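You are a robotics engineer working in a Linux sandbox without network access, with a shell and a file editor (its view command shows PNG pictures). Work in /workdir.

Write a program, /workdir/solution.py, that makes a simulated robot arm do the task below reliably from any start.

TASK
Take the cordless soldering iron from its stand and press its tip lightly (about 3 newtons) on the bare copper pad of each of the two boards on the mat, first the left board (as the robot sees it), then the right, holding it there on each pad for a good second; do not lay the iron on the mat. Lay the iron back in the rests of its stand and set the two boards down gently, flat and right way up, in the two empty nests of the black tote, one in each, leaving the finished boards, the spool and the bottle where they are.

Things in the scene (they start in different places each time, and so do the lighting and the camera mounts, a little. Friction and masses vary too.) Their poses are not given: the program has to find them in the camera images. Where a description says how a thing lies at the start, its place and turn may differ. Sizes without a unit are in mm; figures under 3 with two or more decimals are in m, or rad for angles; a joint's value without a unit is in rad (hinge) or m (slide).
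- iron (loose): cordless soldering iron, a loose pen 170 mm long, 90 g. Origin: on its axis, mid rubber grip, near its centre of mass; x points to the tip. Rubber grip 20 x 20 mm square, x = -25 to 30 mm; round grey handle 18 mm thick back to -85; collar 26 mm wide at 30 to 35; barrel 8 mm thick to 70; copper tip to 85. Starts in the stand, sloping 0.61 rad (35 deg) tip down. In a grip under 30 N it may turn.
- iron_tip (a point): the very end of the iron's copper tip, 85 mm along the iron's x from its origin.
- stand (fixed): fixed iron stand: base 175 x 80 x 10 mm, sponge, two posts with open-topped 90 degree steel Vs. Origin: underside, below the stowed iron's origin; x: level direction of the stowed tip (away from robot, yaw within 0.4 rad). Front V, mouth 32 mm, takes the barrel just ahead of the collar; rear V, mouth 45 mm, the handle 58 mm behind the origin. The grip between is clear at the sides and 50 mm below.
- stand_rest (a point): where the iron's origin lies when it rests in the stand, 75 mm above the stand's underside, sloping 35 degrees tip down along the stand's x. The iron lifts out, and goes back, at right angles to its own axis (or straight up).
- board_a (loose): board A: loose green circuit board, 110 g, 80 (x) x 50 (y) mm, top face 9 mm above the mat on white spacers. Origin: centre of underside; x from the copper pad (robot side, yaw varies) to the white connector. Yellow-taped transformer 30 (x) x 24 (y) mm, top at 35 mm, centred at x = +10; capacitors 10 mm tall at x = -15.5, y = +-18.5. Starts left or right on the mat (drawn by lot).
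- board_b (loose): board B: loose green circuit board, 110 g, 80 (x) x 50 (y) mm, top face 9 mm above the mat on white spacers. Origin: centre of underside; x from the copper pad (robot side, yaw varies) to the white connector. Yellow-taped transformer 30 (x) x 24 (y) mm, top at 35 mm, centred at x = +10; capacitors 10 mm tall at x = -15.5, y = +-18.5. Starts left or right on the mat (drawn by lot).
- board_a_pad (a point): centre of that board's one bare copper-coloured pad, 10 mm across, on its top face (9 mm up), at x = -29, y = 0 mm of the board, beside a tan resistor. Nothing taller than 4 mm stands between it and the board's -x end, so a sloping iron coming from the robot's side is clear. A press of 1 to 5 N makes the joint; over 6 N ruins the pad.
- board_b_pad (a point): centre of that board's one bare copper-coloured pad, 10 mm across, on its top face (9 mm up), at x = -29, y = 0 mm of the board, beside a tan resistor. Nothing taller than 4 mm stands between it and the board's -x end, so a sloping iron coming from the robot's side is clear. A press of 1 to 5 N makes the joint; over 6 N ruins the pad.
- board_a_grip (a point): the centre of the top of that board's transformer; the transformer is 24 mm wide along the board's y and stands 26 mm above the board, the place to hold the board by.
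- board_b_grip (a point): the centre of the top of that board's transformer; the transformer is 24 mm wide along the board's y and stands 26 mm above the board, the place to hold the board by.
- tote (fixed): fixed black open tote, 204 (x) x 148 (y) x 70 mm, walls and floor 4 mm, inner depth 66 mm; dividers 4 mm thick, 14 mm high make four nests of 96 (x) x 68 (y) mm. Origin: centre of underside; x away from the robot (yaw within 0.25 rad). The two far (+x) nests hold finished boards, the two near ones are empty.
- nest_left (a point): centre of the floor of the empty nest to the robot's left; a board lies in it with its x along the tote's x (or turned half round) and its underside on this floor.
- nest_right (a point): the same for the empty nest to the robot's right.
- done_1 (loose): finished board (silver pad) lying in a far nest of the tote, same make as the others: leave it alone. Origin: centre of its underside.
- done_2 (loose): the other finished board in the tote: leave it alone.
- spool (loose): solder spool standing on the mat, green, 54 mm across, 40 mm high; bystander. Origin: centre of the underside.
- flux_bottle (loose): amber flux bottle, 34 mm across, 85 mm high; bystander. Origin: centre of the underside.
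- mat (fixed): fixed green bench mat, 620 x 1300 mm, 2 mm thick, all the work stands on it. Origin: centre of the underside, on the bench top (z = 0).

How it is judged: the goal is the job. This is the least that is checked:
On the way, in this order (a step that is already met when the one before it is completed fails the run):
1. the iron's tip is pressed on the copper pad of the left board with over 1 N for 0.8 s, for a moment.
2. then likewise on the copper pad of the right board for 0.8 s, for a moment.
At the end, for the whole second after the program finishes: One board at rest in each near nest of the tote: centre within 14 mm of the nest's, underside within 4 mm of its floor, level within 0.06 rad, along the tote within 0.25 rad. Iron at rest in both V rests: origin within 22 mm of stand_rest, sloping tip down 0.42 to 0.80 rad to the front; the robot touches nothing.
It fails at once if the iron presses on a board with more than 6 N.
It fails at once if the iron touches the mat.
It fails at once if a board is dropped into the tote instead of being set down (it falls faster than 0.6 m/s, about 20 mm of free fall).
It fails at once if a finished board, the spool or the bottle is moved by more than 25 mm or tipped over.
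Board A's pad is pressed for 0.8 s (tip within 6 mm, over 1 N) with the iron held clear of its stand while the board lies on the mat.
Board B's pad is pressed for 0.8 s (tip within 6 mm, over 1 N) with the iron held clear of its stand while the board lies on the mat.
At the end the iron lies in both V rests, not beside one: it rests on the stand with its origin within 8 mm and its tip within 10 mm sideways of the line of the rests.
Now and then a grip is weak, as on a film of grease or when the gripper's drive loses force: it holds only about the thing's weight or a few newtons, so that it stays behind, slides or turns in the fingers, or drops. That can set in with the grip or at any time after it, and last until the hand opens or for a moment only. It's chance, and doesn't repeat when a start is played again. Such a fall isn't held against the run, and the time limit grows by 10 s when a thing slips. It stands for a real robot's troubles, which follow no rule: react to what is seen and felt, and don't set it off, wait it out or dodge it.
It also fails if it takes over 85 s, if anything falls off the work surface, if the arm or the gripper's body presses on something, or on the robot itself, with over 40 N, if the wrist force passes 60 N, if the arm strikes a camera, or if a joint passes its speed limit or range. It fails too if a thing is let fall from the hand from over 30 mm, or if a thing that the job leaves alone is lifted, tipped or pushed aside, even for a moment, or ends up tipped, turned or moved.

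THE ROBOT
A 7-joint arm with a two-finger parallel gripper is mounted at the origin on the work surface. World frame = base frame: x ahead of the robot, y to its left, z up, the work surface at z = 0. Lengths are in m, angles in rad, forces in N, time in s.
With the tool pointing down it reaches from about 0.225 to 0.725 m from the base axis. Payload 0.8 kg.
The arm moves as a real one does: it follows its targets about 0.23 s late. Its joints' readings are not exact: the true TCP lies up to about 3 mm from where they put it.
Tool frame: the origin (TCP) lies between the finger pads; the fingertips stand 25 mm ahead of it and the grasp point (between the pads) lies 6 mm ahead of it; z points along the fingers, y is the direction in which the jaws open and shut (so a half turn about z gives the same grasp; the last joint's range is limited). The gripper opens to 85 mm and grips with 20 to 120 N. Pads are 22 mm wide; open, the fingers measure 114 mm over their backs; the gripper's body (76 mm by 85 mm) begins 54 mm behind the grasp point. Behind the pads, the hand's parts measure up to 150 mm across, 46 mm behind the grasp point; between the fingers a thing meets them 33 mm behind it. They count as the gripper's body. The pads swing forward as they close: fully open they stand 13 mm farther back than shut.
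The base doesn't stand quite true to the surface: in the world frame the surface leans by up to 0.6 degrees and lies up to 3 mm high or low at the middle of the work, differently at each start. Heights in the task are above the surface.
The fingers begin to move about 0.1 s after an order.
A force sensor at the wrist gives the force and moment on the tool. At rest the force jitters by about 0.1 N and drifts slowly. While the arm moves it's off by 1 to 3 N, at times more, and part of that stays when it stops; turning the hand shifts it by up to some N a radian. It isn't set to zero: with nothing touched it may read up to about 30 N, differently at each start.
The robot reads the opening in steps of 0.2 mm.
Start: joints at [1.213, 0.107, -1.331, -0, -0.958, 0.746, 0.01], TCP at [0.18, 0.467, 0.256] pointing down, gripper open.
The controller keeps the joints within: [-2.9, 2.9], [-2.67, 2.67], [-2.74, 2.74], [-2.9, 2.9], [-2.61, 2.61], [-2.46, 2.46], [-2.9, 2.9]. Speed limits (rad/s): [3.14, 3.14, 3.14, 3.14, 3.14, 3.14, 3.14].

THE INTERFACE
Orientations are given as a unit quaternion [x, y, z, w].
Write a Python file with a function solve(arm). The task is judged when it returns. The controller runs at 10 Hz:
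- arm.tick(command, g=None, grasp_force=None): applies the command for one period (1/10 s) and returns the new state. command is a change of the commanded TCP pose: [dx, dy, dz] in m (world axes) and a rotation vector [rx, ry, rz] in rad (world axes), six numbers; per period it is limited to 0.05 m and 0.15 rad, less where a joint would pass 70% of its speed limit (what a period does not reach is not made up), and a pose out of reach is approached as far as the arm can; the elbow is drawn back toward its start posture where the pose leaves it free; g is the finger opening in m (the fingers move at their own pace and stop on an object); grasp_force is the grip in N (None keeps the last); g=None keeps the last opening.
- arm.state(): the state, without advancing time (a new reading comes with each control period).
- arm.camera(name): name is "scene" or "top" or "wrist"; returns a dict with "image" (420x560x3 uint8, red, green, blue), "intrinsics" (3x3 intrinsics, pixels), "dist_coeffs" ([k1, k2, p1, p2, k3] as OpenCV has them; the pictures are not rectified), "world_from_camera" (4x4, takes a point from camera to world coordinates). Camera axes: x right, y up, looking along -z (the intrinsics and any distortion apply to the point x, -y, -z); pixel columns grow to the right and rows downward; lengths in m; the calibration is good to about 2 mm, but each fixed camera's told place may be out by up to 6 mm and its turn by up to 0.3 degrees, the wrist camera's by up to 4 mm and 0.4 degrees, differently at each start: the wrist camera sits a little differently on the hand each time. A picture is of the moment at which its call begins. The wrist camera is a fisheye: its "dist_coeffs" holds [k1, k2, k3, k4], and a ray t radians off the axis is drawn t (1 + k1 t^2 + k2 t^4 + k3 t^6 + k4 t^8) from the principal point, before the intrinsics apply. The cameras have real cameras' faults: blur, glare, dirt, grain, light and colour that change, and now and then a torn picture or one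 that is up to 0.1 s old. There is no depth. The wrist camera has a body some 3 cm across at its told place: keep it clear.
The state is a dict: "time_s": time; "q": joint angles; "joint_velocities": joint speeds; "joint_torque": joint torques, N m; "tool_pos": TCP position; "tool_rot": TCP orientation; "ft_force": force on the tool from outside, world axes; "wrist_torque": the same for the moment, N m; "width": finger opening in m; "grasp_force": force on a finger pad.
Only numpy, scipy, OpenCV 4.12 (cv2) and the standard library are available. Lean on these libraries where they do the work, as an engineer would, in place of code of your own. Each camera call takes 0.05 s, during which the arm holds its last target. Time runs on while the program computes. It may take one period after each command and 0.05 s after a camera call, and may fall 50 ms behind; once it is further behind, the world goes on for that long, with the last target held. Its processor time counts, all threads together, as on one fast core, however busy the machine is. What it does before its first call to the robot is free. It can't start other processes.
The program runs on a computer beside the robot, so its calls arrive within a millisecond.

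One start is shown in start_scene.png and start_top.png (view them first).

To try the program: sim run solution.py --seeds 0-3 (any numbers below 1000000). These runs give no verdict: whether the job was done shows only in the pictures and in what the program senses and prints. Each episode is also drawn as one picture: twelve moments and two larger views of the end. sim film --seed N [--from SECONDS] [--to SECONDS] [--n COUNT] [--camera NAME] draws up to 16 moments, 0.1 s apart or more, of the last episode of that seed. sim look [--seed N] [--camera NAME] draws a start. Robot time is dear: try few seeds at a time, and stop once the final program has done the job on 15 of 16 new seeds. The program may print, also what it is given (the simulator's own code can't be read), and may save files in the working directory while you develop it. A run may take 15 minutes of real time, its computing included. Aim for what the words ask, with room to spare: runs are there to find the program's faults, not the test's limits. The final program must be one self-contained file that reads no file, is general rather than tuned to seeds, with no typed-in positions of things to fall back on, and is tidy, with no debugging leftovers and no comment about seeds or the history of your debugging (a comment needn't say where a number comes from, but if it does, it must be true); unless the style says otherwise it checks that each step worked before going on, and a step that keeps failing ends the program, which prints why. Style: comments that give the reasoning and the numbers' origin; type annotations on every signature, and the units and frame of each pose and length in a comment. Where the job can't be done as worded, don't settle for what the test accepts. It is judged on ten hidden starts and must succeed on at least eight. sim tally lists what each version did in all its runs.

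View /workdir/start_scene.png

View /workdir/start_top.png

```bash
cd /workdir; ls -la; sim --help; sim run --help; sim look --help; sim film --help; nproc; python3 -V
```

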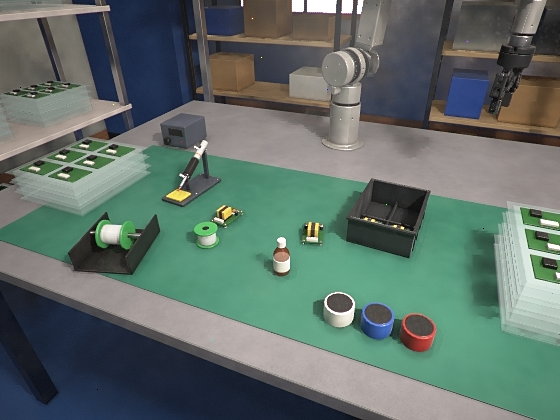

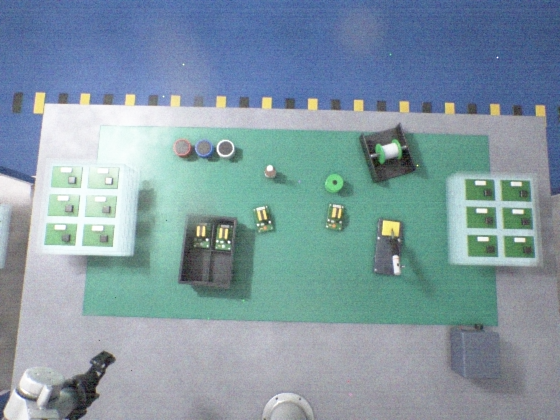

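```text
total 716
drwxr-xr-x  3 agent agent   4096 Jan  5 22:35 .
drwxr-xr-x 23 root  root    4096 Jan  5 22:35 ..
drwxr-xr-x  2 agent agent   4096 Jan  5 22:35 pics
-rw-r--r--  1 agent agent 316521 Jan  1  1970 start_scene.png
-rw-r--r--  1 agent agent 401043 Jan  1  1970 start_top.png
usage: sim [-h] {run,look,film,tally} ...

positional arguments:
  {run,look,film,tally}

options:
  -h, --help            show this help message and exit
usage: sim run [-h] [--seeds SEEDS] [--film] program

positional arguments:
  program

options:
  -h, --help     show this help message and exit
  --seeds SEEDS
  --film
usage: sim look [-h] [--seed SEED] [--camera CAMERA]

options:
  -h, --help       show this help message and exit
  --seed SEED
  --camera CAMERA
usage: sim film [-h] [--seed SEED] [--from START] [--to STOP] [--n N]
                [--camera CAMERA]

options:
  -h, --help       show this help message and exit
  --seed SEED
  --from START
  --to STOP
  --n N
  --camera CAMERA
4
Python 3.13.15
```

```bash
cd /workdir; mkdir -p dev; cat > dev/p0.py <<'E'
import numpy as np, cv2, pickle, time, os
def solve(arm):
    s=arm.state(); print(s)
    d={}
    for n in ("scene","top","wrist"):
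        d[n]=[arm.camera(n) for _ in range(3)]
        c=d[n][0]
        print(n,c["intrinsics"],c["dist_coeffs"],np.round(c["world_from_camera"],4))
    d["state"]=s
    k=len([f for f in os.listdir(".") if f.startswith("s0_")])
    pickle.dump(d,open(f"s0_{int(time.time()*1000)%10000000}.pkl","wb"))
E
time sim run dev/p0.py --seeds 0; ls . pics; for s in 1 2 3; do sim look --seed $s --camera top; done
```

```text
seed 0: ran (1.75 s)
  peaks (forces smoothed over 0.04 s; joint_speed as a share of its limit): {'wrist_N': 0.12, 'joint_speed': 0.0}
  printed:
    {'time_s': 0.0, 'q': array([ 1.21304987e+00,  1.06690871e-01, -1.34253414e+00,  1.27332171e-03,
           -9.60932652e-01,  7.46105992e-01,  1.01098060e-02]), 'joint_velocities': array([ 1.39647462e-03, -5.59494540e-04, -3.81035076e-04,  1.09746648e-03,
            8.92899592e-04,  2.21257550e-03, -5.33171385e-05]), 'joint_torque': array([-4.58502352e-02, -2.82117191e+01,  2.15374147e+01, -7.77091481e-01,
            1.72531567e+00,  1.04298793e-01,  8.99475416e-03]), 'tool_pos': array([0.1776203 , 0.46209914, 0.2504926 ]), 'tool_rot': array([ 0.82443602,  0.56590727, -0.00636834,  0.00369479]), 'ft_force': array([  8.48086865,  16.6241873 , -27.86617833]), 'wrist_torque': array([ 0.4125745 , -0.50973278, -0.1801523 ]), 'grasp_force': 0.0, 'width': 0.08544}
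    scene [[377.475        0.         287.94083333]
     [  0.         377.06666667 210.025     ]
     [  0.           0.           1.        ]] [-5.457e-02  6.415e-02  2.800e-04 -1.000e-05 -2.073e-02] [[-0.3932 -0.4872  0.7797  1.3153]
     [ 0.9194 -0.2205  0.3258  0.3195]
     [ 0.0132  0.845   0.5347  0.5482]
     [ 0.      0.      0.      1.    ]]
    top [[379.93375   0.      279.43   ]
     [  0.      379.435   208.17   ]
     [  0.        0.        1.     ]] [-0.05131  0.06301 -0.00028  0.00131 -0.0217 ] [[-0.0073  0.9874 -0.158   0.45  ]
     [-1.     -0.0078 -0.0025  0.0099]
     [-0.0037  0.158   0.9874  1.2041]
     [ 0.      0.      0.      1.    ]]
    wrist [[187.1975   0.     282.09  ]
     [  0.     187.5125 201.065 ]
     [  0.       0.       1.    ]] [-0.018   -0.00667  0.00139 -0.0001 ] [[ 9.335e-01  3.447e-01  9.870e-02  2.146e-01]
     [-3.586e-01  8.976e-01  2.563e-01  5.204e-01]
     [-2.000e-04 -2.746e-01  9.615e-01  3.658e-01]
     [ 0.000e+00  0.000e+00  0.000e+00  1.000e+00]]
1 run
.:
dev
pics
s0_8522636.pkl
start_scene.png
start_top.png

pics:
picture: /workdir/pics/look_1.png
picture: /workdir/pics/look_2.png
picture: /workdir/pics/look_3.png

real	0m8.585s
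user	0m0.034s
sys	0m0.000s
```

```bash
cd /workdir; for s in 4 5 6; do sim look --seed $s --camera top; done; python3 -c "
import cv2,numpy as np
I=[cv2.imread(f'pics/look_{i}.png') for i in range(1,7)]
print(I[0].shape)
cv2.imwrite('dev/m.png',np.vstack([np.hstack(I[:3]),np.hstack(I[3:])]))"; python3 -c "import matplotlib; print(1)"; python3 -c "import scipy; print(scipy.__version__)"
```

View /workdir/dev/m.png

```text
picture: /workdir/pics/look_4.png
picture: /workdir/pics/look_5.png
picture: /workdir/pics/look_6.png
(420, 560, 3)
1.16.1
Traceback (most recent call last):
  File "<string>", line 1, in <module>
    import matplotlib; print(1)
    ^^^^^^^^^^^^^^^^^
ModuleNotFoundError: No module named 'matplotlib'
```

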